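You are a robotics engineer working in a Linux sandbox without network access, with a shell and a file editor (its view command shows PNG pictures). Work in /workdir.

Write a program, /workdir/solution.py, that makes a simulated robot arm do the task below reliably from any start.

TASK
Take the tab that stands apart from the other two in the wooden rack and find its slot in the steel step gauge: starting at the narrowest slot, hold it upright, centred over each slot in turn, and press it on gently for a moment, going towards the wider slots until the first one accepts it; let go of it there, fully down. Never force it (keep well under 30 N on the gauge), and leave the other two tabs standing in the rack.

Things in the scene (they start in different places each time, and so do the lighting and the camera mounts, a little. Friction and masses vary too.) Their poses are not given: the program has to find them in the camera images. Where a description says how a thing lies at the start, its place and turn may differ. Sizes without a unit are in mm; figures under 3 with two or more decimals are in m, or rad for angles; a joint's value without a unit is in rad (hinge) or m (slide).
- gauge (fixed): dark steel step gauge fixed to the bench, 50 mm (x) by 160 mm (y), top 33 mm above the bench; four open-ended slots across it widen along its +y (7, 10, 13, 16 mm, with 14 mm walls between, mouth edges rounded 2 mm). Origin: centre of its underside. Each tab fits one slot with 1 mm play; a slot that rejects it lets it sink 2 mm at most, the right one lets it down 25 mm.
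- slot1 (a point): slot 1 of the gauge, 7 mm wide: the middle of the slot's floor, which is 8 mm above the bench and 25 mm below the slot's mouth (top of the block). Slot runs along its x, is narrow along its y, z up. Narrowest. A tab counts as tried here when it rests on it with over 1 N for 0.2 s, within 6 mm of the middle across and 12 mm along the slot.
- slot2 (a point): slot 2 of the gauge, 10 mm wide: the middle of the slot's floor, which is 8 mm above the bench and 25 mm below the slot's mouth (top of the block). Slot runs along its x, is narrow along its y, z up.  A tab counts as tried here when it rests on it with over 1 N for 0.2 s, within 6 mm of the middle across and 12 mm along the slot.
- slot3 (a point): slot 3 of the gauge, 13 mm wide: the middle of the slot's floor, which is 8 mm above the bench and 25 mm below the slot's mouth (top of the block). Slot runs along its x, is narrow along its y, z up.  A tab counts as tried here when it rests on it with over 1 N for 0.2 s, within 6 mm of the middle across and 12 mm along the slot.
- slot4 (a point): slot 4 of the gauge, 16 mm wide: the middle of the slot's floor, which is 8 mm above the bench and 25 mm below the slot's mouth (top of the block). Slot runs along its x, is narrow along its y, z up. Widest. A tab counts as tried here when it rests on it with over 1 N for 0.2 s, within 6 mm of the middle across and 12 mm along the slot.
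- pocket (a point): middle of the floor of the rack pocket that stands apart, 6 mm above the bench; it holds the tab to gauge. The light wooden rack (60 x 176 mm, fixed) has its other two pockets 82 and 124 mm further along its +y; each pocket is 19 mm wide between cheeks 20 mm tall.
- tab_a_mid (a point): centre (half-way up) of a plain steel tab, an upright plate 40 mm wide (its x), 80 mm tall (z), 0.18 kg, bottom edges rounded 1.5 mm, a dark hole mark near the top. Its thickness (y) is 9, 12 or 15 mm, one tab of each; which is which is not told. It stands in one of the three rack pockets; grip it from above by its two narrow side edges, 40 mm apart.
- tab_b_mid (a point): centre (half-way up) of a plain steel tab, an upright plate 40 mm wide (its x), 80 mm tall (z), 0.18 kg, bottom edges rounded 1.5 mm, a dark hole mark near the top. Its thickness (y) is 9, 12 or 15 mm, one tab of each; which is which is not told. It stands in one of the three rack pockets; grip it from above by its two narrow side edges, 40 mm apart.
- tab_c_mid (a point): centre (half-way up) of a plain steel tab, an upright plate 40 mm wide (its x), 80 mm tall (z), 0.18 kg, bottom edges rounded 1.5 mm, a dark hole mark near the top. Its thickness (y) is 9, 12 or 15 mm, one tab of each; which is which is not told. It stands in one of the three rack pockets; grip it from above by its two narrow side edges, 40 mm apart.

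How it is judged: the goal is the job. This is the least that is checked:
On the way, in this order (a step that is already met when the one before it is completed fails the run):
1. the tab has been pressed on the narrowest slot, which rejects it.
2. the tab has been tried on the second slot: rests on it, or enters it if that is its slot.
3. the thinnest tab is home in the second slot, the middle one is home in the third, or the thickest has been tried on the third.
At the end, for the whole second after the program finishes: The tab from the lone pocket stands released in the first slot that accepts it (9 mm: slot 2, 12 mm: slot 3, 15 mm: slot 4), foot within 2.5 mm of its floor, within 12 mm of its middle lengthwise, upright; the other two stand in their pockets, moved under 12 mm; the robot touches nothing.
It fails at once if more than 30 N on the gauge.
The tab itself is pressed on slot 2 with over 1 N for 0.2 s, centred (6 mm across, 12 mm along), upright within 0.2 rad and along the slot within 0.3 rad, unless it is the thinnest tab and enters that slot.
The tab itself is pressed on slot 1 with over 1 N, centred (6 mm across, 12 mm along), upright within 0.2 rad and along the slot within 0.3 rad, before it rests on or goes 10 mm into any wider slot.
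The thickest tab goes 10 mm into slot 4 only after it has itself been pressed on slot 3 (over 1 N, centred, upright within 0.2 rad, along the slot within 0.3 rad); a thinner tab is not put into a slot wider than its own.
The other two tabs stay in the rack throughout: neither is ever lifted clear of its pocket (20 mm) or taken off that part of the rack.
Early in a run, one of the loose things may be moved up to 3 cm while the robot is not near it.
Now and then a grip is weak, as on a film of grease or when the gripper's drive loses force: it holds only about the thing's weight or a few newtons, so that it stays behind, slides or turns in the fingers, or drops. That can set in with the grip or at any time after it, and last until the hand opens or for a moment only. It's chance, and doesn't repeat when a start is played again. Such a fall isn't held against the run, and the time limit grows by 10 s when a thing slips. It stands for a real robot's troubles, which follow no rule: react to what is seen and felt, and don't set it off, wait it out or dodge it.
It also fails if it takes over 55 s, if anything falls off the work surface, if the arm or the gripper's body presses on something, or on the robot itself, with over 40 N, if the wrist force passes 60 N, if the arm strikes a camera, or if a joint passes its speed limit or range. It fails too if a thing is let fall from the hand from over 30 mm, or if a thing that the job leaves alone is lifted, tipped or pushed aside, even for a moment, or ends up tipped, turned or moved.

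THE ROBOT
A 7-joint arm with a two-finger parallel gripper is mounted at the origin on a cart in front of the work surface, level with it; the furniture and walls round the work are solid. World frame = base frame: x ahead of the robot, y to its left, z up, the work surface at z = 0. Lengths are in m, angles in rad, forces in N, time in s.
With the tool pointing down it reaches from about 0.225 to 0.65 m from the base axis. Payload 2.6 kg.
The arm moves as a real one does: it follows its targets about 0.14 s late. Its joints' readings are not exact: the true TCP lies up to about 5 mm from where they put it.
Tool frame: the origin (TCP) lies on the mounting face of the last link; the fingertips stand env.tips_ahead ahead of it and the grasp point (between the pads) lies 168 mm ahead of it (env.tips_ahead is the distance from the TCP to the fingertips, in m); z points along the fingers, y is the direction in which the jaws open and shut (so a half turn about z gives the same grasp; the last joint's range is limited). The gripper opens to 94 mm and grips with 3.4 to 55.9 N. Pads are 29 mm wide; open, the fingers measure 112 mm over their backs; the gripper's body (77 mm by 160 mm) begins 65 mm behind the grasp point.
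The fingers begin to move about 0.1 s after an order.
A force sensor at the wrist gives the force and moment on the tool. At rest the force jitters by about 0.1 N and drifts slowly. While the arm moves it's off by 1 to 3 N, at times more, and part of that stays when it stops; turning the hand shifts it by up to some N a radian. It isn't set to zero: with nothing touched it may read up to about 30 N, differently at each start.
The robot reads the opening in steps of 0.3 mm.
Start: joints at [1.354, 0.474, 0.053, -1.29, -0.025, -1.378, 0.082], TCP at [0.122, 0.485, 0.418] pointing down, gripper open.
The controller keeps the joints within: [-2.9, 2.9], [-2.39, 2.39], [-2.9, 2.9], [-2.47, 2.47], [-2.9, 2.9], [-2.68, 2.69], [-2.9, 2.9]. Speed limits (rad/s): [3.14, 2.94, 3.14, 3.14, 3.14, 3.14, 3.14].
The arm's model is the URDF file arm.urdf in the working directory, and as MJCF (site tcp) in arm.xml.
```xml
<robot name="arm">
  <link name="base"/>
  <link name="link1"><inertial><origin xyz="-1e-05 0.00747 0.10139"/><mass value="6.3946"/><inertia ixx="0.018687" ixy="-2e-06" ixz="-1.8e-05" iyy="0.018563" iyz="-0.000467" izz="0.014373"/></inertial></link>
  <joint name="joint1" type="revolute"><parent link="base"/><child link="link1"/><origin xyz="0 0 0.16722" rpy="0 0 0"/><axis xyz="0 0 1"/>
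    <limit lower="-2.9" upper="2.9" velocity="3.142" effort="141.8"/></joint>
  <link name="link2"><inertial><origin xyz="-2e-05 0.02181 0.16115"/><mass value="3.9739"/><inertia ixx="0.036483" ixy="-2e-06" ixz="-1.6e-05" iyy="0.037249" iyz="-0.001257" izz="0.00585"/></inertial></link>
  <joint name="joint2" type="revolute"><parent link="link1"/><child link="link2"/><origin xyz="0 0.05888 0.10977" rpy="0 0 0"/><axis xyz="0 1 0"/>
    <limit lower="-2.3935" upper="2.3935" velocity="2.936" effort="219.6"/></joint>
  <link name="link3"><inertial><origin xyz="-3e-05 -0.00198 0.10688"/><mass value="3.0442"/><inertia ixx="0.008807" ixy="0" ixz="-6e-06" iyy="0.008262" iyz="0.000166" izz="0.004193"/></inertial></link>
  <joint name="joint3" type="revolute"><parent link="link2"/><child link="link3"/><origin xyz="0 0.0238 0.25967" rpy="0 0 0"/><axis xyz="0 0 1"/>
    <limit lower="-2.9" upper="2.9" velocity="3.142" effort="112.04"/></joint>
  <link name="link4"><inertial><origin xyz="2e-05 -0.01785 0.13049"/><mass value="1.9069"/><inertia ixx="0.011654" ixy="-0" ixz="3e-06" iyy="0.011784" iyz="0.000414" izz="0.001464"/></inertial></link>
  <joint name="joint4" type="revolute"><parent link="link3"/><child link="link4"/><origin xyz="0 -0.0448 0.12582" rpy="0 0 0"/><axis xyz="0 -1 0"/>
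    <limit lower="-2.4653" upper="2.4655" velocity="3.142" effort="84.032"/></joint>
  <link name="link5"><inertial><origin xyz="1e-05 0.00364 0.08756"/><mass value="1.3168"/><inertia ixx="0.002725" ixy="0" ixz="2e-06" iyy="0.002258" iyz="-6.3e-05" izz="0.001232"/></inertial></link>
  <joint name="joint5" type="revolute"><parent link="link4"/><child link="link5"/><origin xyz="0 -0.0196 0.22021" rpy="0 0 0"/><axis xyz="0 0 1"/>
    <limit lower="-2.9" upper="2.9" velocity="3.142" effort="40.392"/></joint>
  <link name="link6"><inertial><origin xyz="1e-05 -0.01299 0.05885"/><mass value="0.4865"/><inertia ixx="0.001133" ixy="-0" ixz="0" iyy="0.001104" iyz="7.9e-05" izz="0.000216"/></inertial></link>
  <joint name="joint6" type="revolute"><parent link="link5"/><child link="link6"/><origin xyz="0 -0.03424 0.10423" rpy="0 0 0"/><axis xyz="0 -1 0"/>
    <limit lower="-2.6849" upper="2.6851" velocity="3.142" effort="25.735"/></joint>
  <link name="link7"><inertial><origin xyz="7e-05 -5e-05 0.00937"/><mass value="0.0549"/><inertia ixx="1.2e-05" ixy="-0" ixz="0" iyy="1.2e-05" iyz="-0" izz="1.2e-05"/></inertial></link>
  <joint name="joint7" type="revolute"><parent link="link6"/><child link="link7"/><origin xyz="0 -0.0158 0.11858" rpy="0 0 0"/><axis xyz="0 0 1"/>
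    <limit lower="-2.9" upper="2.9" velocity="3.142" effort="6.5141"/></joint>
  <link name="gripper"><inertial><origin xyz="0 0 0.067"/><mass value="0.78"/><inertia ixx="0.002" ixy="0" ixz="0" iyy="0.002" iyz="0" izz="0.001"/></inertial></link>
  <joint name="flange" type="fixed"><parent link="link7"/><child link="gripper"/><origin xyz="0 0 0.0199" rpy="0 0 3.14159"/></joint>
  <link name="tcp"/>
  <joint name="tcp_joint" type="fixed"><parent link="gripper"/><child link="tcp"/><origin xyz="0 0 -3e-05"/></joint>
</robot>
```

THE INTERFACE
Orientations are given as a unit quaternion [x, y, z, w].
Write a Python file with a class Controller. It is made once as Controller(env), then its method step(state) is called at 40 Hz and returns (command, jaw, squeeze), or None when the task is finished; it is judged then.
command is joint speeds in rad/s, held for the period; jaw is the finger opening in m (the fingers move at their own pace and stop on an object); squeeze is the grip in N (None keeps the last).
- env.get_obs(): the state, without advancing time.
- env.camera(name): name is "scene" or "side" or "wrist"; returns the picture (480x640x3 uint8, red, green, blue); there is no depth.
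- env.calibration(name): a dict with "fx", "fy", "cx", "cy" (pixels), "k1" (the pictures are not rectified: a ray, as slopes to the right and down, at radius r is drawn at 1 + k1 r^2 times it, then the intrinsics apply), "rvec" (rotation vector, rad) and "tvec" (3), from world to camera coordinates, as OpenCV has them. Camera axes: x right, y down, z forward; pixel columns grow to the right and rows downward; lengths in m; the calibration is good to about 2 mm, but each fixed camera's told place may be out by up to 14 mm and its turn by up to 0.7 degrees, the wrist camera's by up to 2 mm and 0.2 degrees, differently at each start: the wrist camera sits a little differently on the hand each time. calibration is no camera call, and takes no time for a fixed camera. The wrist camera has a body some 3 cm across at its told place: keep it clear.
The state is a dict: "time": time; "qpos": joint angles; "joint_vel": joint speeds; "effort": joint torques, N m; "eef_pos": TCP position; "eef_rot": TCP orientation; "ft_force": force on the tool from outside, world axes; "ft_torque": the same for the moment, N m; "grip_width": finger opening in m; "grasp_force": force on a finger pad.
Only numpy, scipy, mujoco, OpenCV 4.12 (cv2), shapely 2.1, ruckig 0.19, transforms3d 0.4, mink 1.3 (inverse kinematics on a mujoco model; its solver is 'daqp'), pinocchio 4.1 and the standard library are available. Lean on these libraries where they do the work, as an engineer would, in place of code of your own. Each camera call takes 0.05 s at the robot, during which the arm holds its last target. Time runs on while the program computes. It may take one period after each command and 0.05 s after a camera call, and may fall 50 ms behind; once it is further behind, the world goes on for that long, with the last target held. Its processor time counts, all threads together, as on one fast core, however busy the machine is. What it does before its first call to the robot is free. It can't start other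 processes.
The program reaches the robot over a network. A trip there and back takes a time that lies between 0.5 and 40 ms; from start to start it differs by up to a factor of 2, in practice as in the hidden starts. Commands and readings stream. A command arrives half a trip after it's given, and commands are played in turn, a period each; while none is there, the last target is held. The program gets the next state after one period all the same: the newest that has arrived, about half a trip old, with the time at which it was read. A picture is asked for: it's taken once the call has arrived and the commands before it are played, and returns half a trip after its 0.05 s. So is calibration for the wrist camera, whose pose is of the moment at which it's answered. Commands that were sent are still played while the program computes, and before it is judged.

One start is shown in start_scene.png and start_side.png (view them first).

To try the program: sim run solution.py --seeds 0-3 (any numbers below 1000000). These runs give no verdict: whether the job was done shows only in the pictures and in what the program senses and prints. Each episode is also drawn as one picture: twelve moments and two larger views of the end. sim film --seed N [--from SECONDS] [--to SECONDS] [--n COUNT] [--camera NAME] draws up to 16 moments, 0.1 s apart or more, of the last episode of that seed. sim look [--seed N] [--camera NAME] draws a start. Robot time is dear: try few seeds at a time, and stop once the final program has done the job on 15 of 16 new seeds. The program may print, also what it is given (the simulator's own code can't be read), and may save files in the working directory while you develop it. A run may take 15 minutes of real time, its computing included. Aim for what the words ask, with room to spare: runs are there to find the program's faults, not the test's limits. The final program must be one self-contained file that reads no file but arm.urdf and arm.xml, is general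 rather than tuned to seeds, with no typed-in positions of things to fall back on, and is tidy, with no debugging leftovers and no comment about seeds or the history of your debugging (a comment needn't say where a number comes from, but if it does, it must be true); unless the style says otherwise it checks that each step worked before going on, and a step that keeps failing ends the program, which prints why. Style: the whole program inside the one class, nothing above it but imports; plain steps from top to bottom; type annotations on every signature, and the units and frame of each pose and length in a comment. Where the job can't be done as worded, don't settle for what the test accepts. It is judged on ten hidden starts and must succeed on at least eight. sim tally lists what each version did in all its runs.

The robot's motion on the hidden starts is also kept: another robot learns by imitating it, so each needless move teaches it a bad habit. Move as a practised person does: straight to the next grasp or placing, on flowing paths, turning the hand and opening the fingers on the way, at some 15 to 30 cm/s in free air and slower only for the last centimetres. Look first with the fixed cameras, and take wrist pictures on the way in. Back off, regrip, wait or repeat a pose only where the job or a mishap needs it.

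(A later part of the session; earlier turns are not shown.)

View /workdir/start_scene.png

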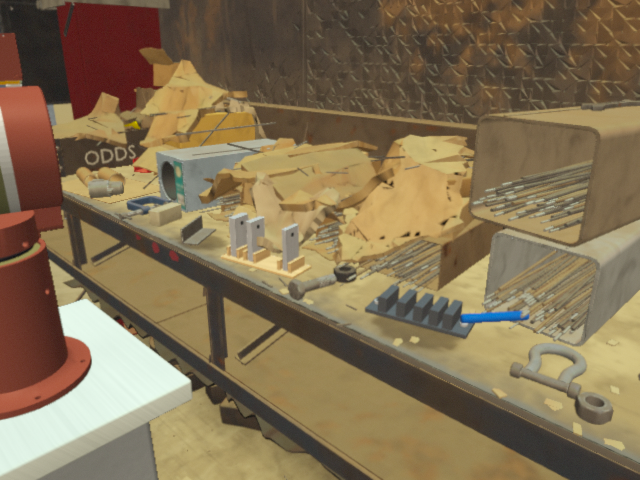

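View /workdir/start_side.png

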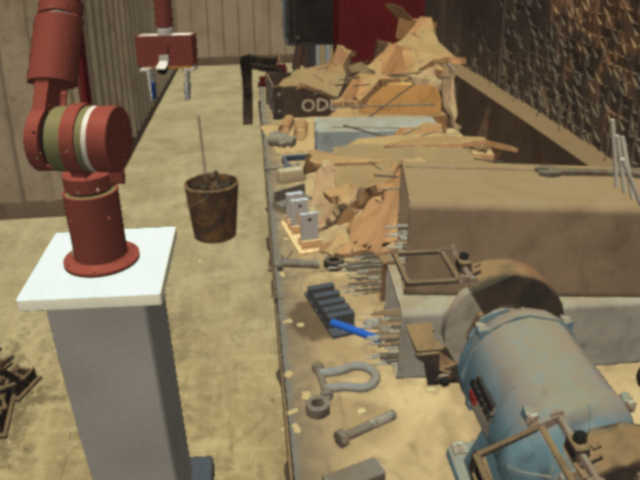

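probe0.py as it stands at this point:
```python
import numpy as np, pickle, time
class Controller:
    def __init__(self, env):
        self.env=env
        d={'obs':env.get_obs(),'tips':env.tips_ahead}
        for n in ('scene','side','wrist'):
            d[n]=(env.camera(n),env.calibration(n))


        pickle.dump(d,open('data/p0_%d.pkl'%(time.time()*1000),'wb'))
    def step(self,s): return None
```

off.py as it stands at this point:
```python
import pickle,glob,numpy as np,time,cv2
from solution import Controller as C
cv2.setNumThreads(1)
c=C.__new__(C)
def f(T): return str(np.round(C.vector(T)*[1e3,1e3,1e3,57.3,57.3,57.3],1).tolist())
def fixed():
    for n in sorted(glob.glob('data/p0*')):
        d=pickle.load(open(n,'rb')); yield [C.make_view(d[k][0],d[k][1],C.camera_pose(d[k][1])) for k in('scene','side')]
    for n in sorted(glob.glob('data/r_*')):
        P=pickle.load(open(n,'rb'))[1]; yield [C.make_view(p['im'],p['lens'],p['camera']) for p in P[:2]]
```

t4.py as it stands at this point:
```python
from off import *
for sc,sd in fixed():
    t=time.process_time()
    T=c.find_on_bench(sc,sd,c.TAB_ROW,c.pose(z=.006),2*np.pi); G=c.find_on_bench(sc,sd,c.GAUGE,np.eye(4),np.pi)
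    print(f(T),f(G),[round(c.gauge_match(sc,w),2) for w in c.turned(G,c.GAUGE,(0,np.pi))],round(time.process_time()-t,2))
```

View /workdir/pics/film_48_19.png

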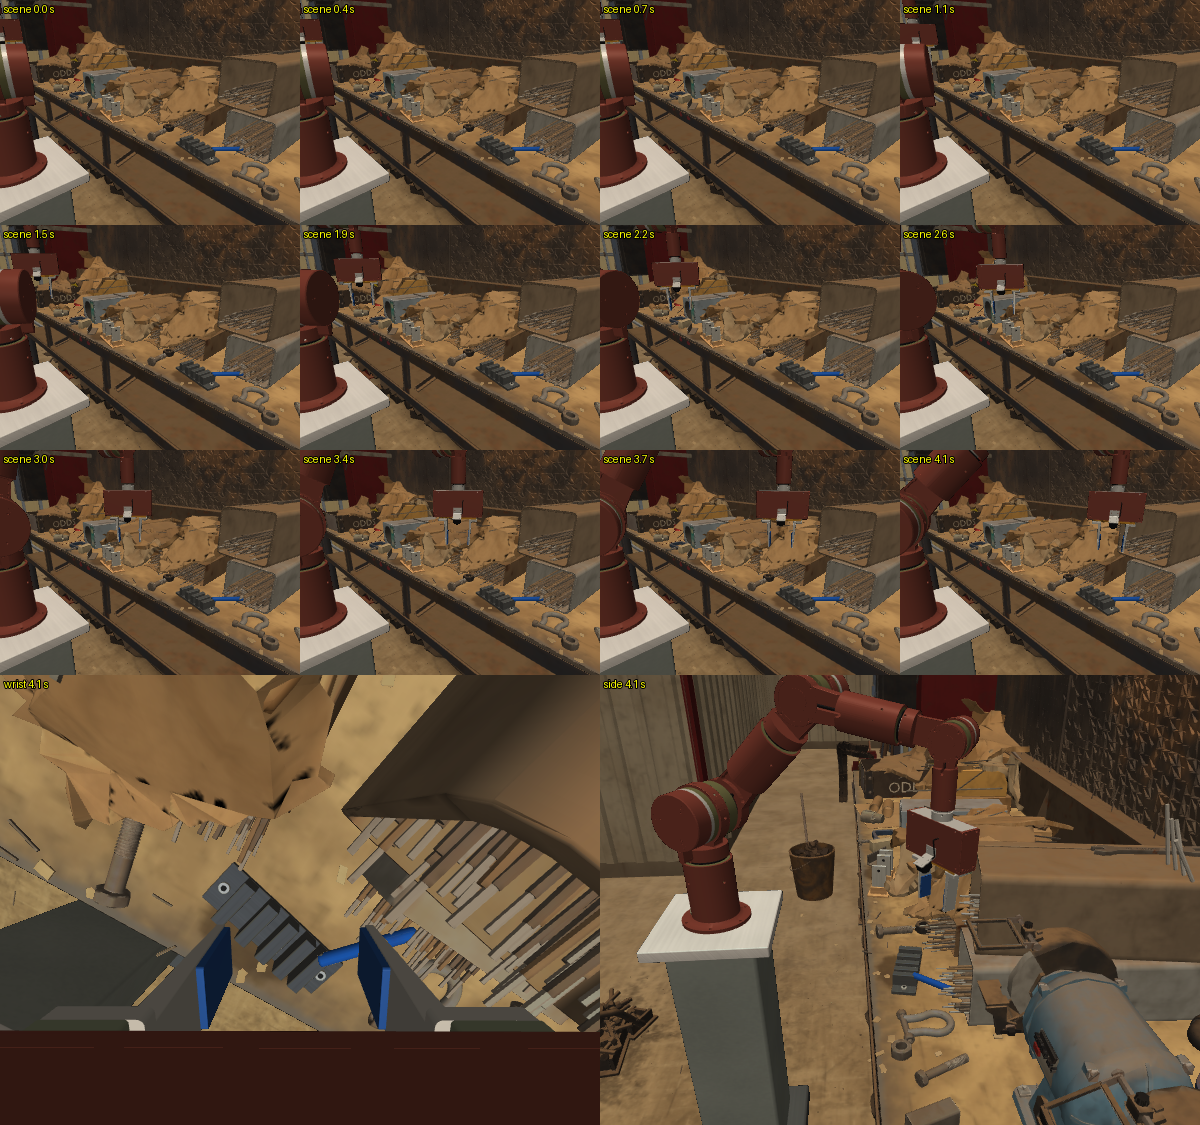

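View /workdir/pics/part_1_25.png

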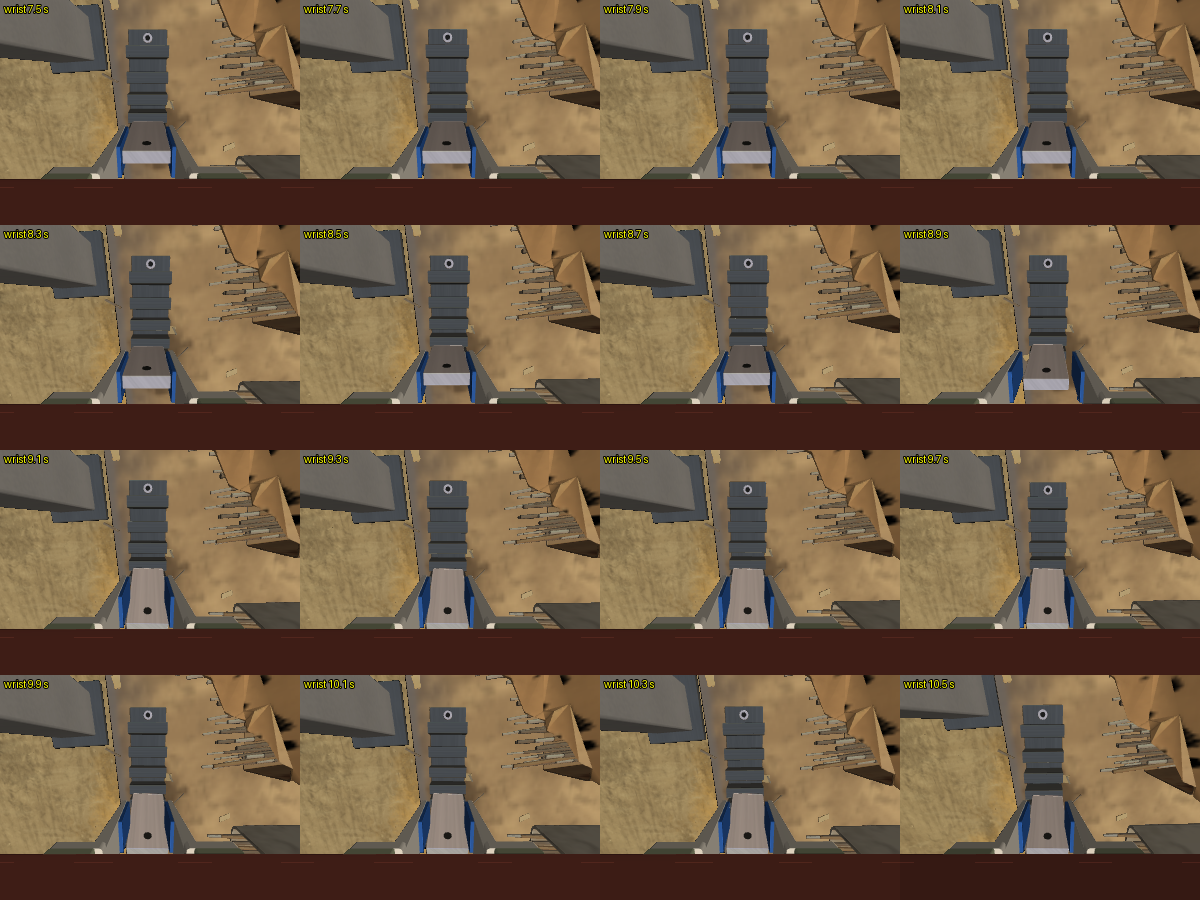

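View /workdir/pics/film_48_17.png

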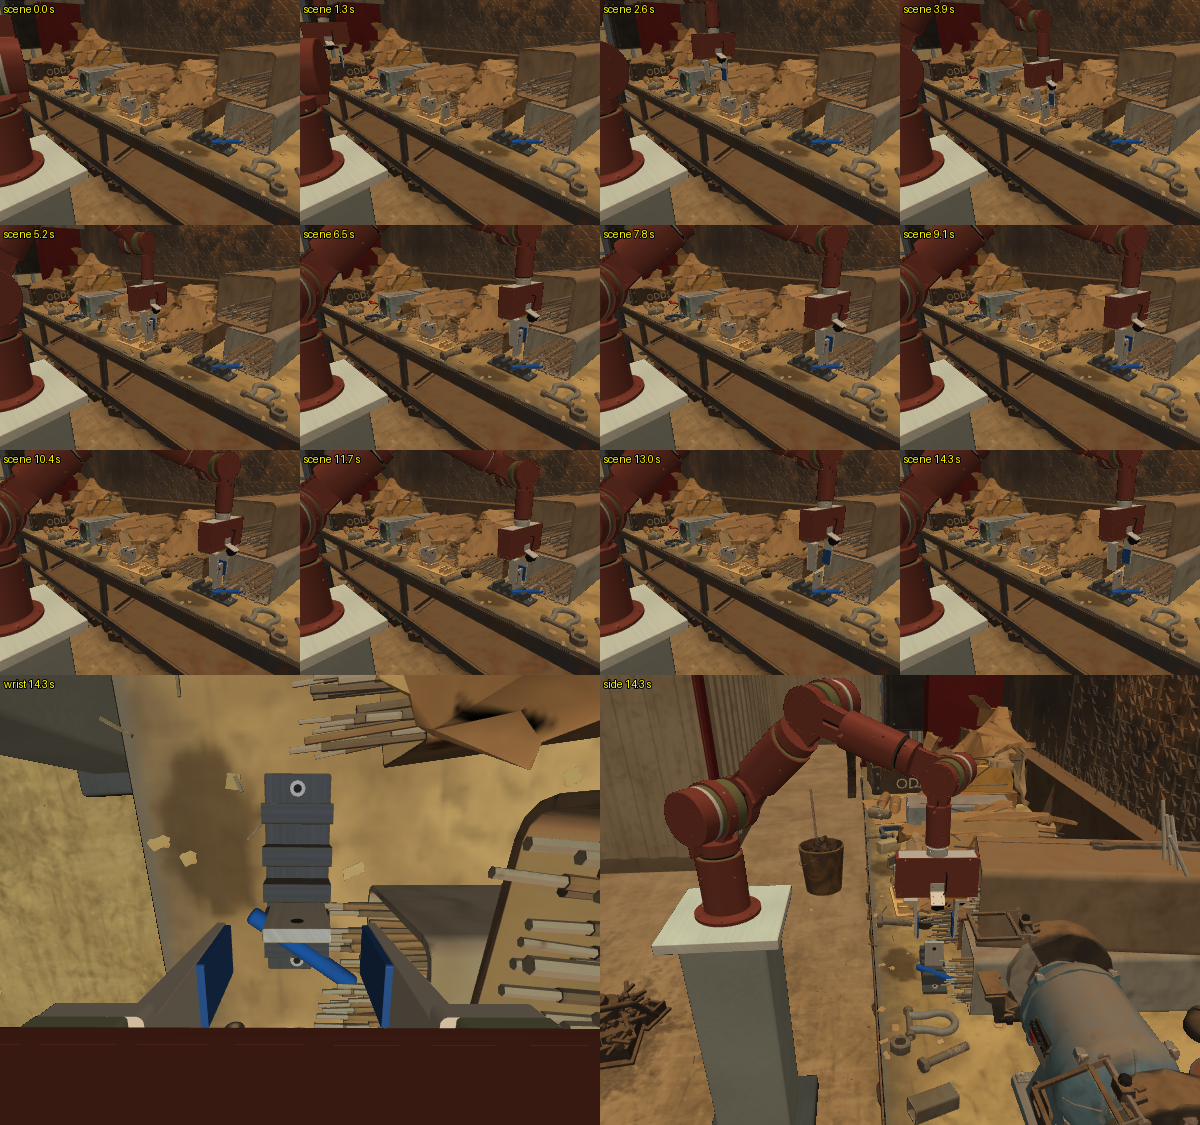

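```bash
cd /workdir; sim run probe0.py --seeds 19,25 | tail -1
cat > t7.py <<'E'
from off import *
import re
for n in sorted(glob.glob('data/r_*')+glob.glob('old/r_17992163*')):
    L,P,T,m=pickle.load(open(n,'rb'))
    cl=[p for p in P if p['tag']=='close_on'][0]; pr=[p for p in P if p['tag']=='try_slot'][0]; c.thickness=t=pr['thick']
    H0=cl['camera']@np.linalg.inv(m); H1=pr['camera']@np.linalg.inv(m)
    ex=.033-(np.linalg.inv(pr['gauge'])@H1@pr['grip'])[2,3]-c.sinkage(0)
    p=[p for p in P if p['tag']=='carry_to'][0]; v=C.make_view(p['im'],p['lens'],m)
    g=c.fit(v,c.tab_shape(t),c.pose(*pr['grip'][:3,3]),(.003,.01,.02,.004,.002,0,0),reaches=(3,2,2,2))
    print(n[-9:-4],t,'FK rise err %.1f'%((H1[2,3]-H0[2,3]-.027+c.sinkage(0))*1e3),'excess %.1f'%(ex*1e3),'pitch %.2f'%np.degrees(c.vector(pr['grip'])[5]),'upright-fit excess %.1f'%((ex-(g.pose[2,3]-pr['grip'][2,3]))*1e3),round(g.match,2),'gauge',f(pr['gauge'])[:22])
# duct corners, triangulated from the scene and side pictures of the first probe
d=pickle.load(open(sorted(glob.glob('data/p0*'))[0],'rb'))
cv2.imwrite('a.png',np.hstack([cv2.resize(d['scene'][0][90:370,440:640],None,fx=3,fy=3),cv2.resize(d['side'][0][130:410,330:530],None,fx=3,fy=3)])[...,::-1])
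E
python3 t7.py
cat > t4.py <<'E'
from off import *
S=C.search
for sc,sd in list(fixed()):
    for shape,rest,turn,low in((c.TAB_ROW,c.pose(z=.006),2*np.pi,.03),):
        middle=c.apply(rest,shape.mean((0,1))); found=[]
        _,_,st,ce=cv2.connectedComponentsWithStats(cv2.erode((sc.steel>.7).astype('u1'),np.ones((3,3))))
        for a,e in zip(st[1:,4],ce[1:]):
            p=c.unproject(sc,e,middle[2])
            if 30<a<6000 and p[0]>.2 and np.hypot(*p[:2])<.7: found.append(c.search(sc,shape,c.turned(c.pose(*(p-middle))@rest,shape,np.arange(0,turn,.3)),.07))
        found.sort(key=lambda f:-f[0]); out=[]
        for s0,P in found[:5]:
            s,P=max((c.search(sc,shape,c.turned(P,shape,h+np.linspace(-.2,.2,9)),.04) for h in(0,np.pi)),key=lambda f:f[0])
            s2,_=c.search(sd,shape,[P],.04)
            out.append('(%d,%d) %.2f %.2f sd%.2f'%(P[0,3]*1e3,P[1,3]*1e3,s0,s,s2))
        print(len(found),' | '.join(out))
E
python3 t4.py
```

```text
2 run
43484 0.009 FK rise err 0.9 excess 3.5 pitch 0.62 upright-fit excess 1.8 0.94 gauge [506.5, -321.3, 3.6, -
43785 0.012 FK rise err 0.2 excess 3.9 pitch 0.61 upright-fit excess 2.5 0.97 gauge [437.0, -233.2, 2.5, 1
45622 0.012 FK rise err 0.1 excess 2.5 pitch -0.02 upright-fit excess 2.4 0.92 gauge [473.2, -185.5, 3.0, -
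49260 0.012 FK rise err 0.4 excess 0.4 pitch -0.02 upright-fit excess 1.2 0.97 gauge [482.9, -276.5, 2.3, -
75230 0.012 FK rise err 0.3 excess 3.4 pitch 0.18 upright-fit excess 2.4 0.96 gauge [474.9, -273.6, 3.4, -
81191 0.009 FK rise err 0.9 excess 2.4 pitch 0.00 upright-fit excess 2.0 0.89 gauge [443.2, -289.9, 1.7, 4
81263 0.015 FK rise err 0.2 excess 5.1 pitch 0.82 upright-fit excess 2.4 0.76 gauge [435.2, -221.0, 3.1, 0
81979 0.015 FK rise err 0.3 excess 2.0 pitch 0.11 upright-fit excess 2.0 0.99 gauge [488.9, -320.5, 3.1, -
06802 0.009 FK rise err 0.7 excess 1.9 pitch 0.19 upright-fit excess 1.8 0.96 gauge [480.2, -310.4, 1.7, 0
07882 0.015 FK rise err 0.2 excess 2.1 pitch 0.49 upright-fit excess 1.2 0.96 gauge [509.2, -246.1, 2.7, -
06986 0.012 FK rise err 0.3 excess 1.4 pitch -0.06 upright-fit excess 1.7 0.98 gauge [496.2, -225.9, 2.2, -
08430 0.012 FK rise err 0.2 excess 2.9 pitch 0.15 upright-fit excess 2.2 0.98 gauge [446.2, -238.2, 2.4, 8
10994 0.015 FK rise err 0.2 excess 2.3 pitch 0.08 upright-fit excess 2.4 0.98 gauge [466.4, -297.2, 2.9, 8
12043 0.015 FK rise err -0.1 excess 2.7 pitch 0.00 upright-fit excess 2.0 0.84 gauge [451.7, -182.8, 3.4, -
28096 0.012 FK rise err 0.5 excess 3.6 pitch 0.60 upright-fit excess 2.1 0.96 gauge [496.9, -324.1, 1.4, -
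32061 0.012 FK rise err 0.3 excess 1.9 pitch 0.15 upright-fit excess 1.4 0.98 gauge [501.2, -213.9, 2.9, -
37517 0.015 FK rise err 0.4 excess 2.0 pitch 0.04 upright-fit excess 1.6 0.97 gauge [470.0, -314.1, 0.5, -
43863 0.015 FK rise err 0.1 excess 2.4 pitch 0.14 upright-fit excess 2.1 0.96 gauge [488.3, -180.8, 3.0, -
18 (461,-13) 0.69 0.76 sd0.73 | (461,-12) 0.59 0.76 sd0.73 | (721,-287) 0.43 0.46 sd0.15 | (715,-289) 0.43 0.46 sd0.15 | (392,-259) 0.39 0.33 sd0.30
12 (475,1) 0.72 0.76 sd0.79 | (478,6) 0.64 0.77 sd0.79 | (474,2) 0.48 0.78 sd0.78 | (479,-258) 0.45 0.48 sd0.39 | (750,-277) 0.42 0.47 sd0.18
19 (574,-345) 0.45 0.44 sd0.23 | (457,119) 0.44 0.72 sd0.62 | (579,-343) 0.43 0.44 sd0.22 | (779,-323) 0.41 0.47 sd0.10 | (432,-187) 0.41 0.47 sd0.51
23 (442,7) 0.79 0.77 sd0.74 | (441,7) 0.63 0.77 sd0.74 | (442,5) 0.60 0.76 sd0.76 | (398,-329) 0.48 0.49 sd0.29 | (437,2) 0.47 0.76 sd0.70
21 (441,-42) 0.79 0.77 sd0.70 | (439,-44) 0.64 0.77 sd0.71 | (795,-320) 0.40 0.48 sd0.11 | (588,-323) 0.39 0.40 sd0.16 | (448,-40) 0.38 0.71 sd0.58
24 (519,100) 0.72 0.72 sd0.62 | (515,96) 0.65 0.71 sd0.62 | (485,177) 0.47 0.53 sd0.28 | (464,296) 0.45 0.44 sd0.55 | (757,-255) 0.43 0.45 sd0.19
13 (481,26) 0.75 0.74 sd0.62 | (481,26) 0.70 0.73 sd0.62 | (414,222) 0.53 0.54 sd0.48 | (413,222) 0.39 0.54 sd0.49 | (752,-286) 0.35 0.36 sd0.13
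19 (489,105) 0.65 0.66 sd0.69 | (489,104) 0.53 0.66 sd0.66 | (804,-314) 0.42 0.48 sd0.12 | (749,-272) 0.39 0.44 sd0.21 | (749,-271) 0.38 0.46 sd0.21
12 (525,-4) 0.56 0.62 sd0.65 | (522,-5) 0.54 0.62 sd0.69 | (777,-262) 0.43 0.50 sd0.16 | (775,-263) 0.41 0.50 sd0.16 | (547,-406) 0.36 0.38 sd0.15
20 (419,-53) 0.80 0.79 sd0.77 | (421,-50) 0.57 0.79 sd0.79 | (562,-354) 0.42 0.45 sd0.20 | (564,-354) 0.42 0.45 sd0.20 | (355,-480) 0.40 0.36 sd0.03
26 (432,28) 0.77 0.73 sd0.70 | (433,28) 0.62 0.73 sd0.69 | (429,110) 0.52 0.62 sd0.28 | (432,29) 0.52 0.75 sd0.72 | (455,-206) 0.49 0.50 sd0.31
29 (466,88) 0.62 0.65 sd0.65 | (466,87) 0.57 0.67 sd0.64 | (732,-275) 0.42 0.45 sd0.18 | (735,-275) 0.42 0.46 sd0.18 | (736,-273) 0.41 0.49 sd0.18
18 (471,83) 0.65 0.72 sd0.72 | (473,84) 0.60 0.74 sd0.71 | (741,-261) 0.43 0.46 sd0.15 | (743,-259) 0.42 0.46 sd0.15 | (634,-475) 0.42 0.41 sd0.14
18 (466,-35) 0.72 0.77 sd0.79 | (462,-38) 0.68 0.76 sd0.80 | (718,-298) 0.43 0.45 sd0.22 | (417,3) 0.41 0.51 sd0.27 | (690,-305) 0.41 0.45 sd0.22
16 (565,-343) 0.44 0.45 sd0.20 | (417,-271) 0.41 0.42 sd0.13 | (516,-481) 0.38 0.42 sd0.21 | (565,-342) 0.38 0.45 sd0.19 | (283,-279) 0.37 0.35 sd0.00
20 (445,-48) 0.68 0.71 sd0.68 | (444,-48) 0.64 0.71 sd0.67 | (446,-44) 0.62 0.71 sd0.68 | (689,-308) 0.45 0.46 sd0.17 | (570,-365) 0.43 0.46 sd0.20
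13 (486,-23) 0.66 0.71 sd0.71 | (488,-21) 0.59 0.70 sd0.71 | (630,-309) 0.39 0.47 sd0.08 | (634,-308) 0.37 0.47 sd0.08 | (294,66) 0.35 0.38 sd0.00
18 (472,83) 0.64 0.72 sd0.72 | (473,84) 0.60 0.73 sd0.71 | (743,-260) 0.43 0.47 sd0.15 | (741,-261) 0.43 0.46 sd0.15 | (134,276) 0.42 0.38 sd0.00
26 (485,66) 0.58 0.67 sd0.66 | (483,66) 0.50 0.66 sd0.62 | (420,-186) 0.46 0.46 sd0.12 | (571,-350) 0.43 0.44 sd0.24 | (566,-352) 0.43 0.45 sd0.25
19 (466,-35) 0.72 0.77 sd0.79 | (462,-38) 0.68 0.76 sd0.80 | (718,-298) 0.43 0.45 sd0.22 | (417,3) 0.42 0.51 sd0.27 | (442,-273) 0.39 0.42 sd0.25
14 (479,83) 0.63 0.64 sd0.67 | (715,-294) 0.42 0.43 sd0.17 | (440,-273) 0.42 0.43 sd0.34 | (474,88) 0.41 0.57 sd0.54 | (148,256) 0.39 0.39 sd0.13
15 (420,63) 0.65 0.67 sd0.67 | (423,67) 0.58 0.67 sd0.67 | (445,226) 0.38 0.59 sd0.29 | (753,-334) 0.36 0.46 sd0.12 | (270,377) 0.34 0.35 sd0.01
21 (493,2) 0.68 0.70 sd0.80 | (495,6) 0.57 0.71 sd0.80 | (776,-272) 0.42 0.48 sd0.16 | (774,-273) 0.42 0.48 sd0.16 | (765,-278) 0.41 0.46 sd0.17
23 (507,75) 0.75 0.72 sd0.64 | (548,123) 0.58 0.55 sd0.25 | (505,70) 0.56 0.72 sd0.66 | (416,202) 0.44 0.46 sd0.15 | (756,-269) 0.43 0.48 sd0.20
22 (436,31) 0.75 0.78 sd0.65 | (438,33) 0.54 0.79 sd0.65 | (708,-275) 0.43 0.45 sd0.26 | (584,-332) 0.42 0.45 sd0.17 | (276,41) 0.39 0.40 sd0.05
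9 (503,100) 0.59 0.67 sd0.68 | (470,-232) 0.47 0.50 sd0.34 | (468,172) 0.42 0.58 sd0.23 | (731,-274) 0.38 0.48 sd0.15 | (615,-489) 0.37 0.42 sd0.16
```

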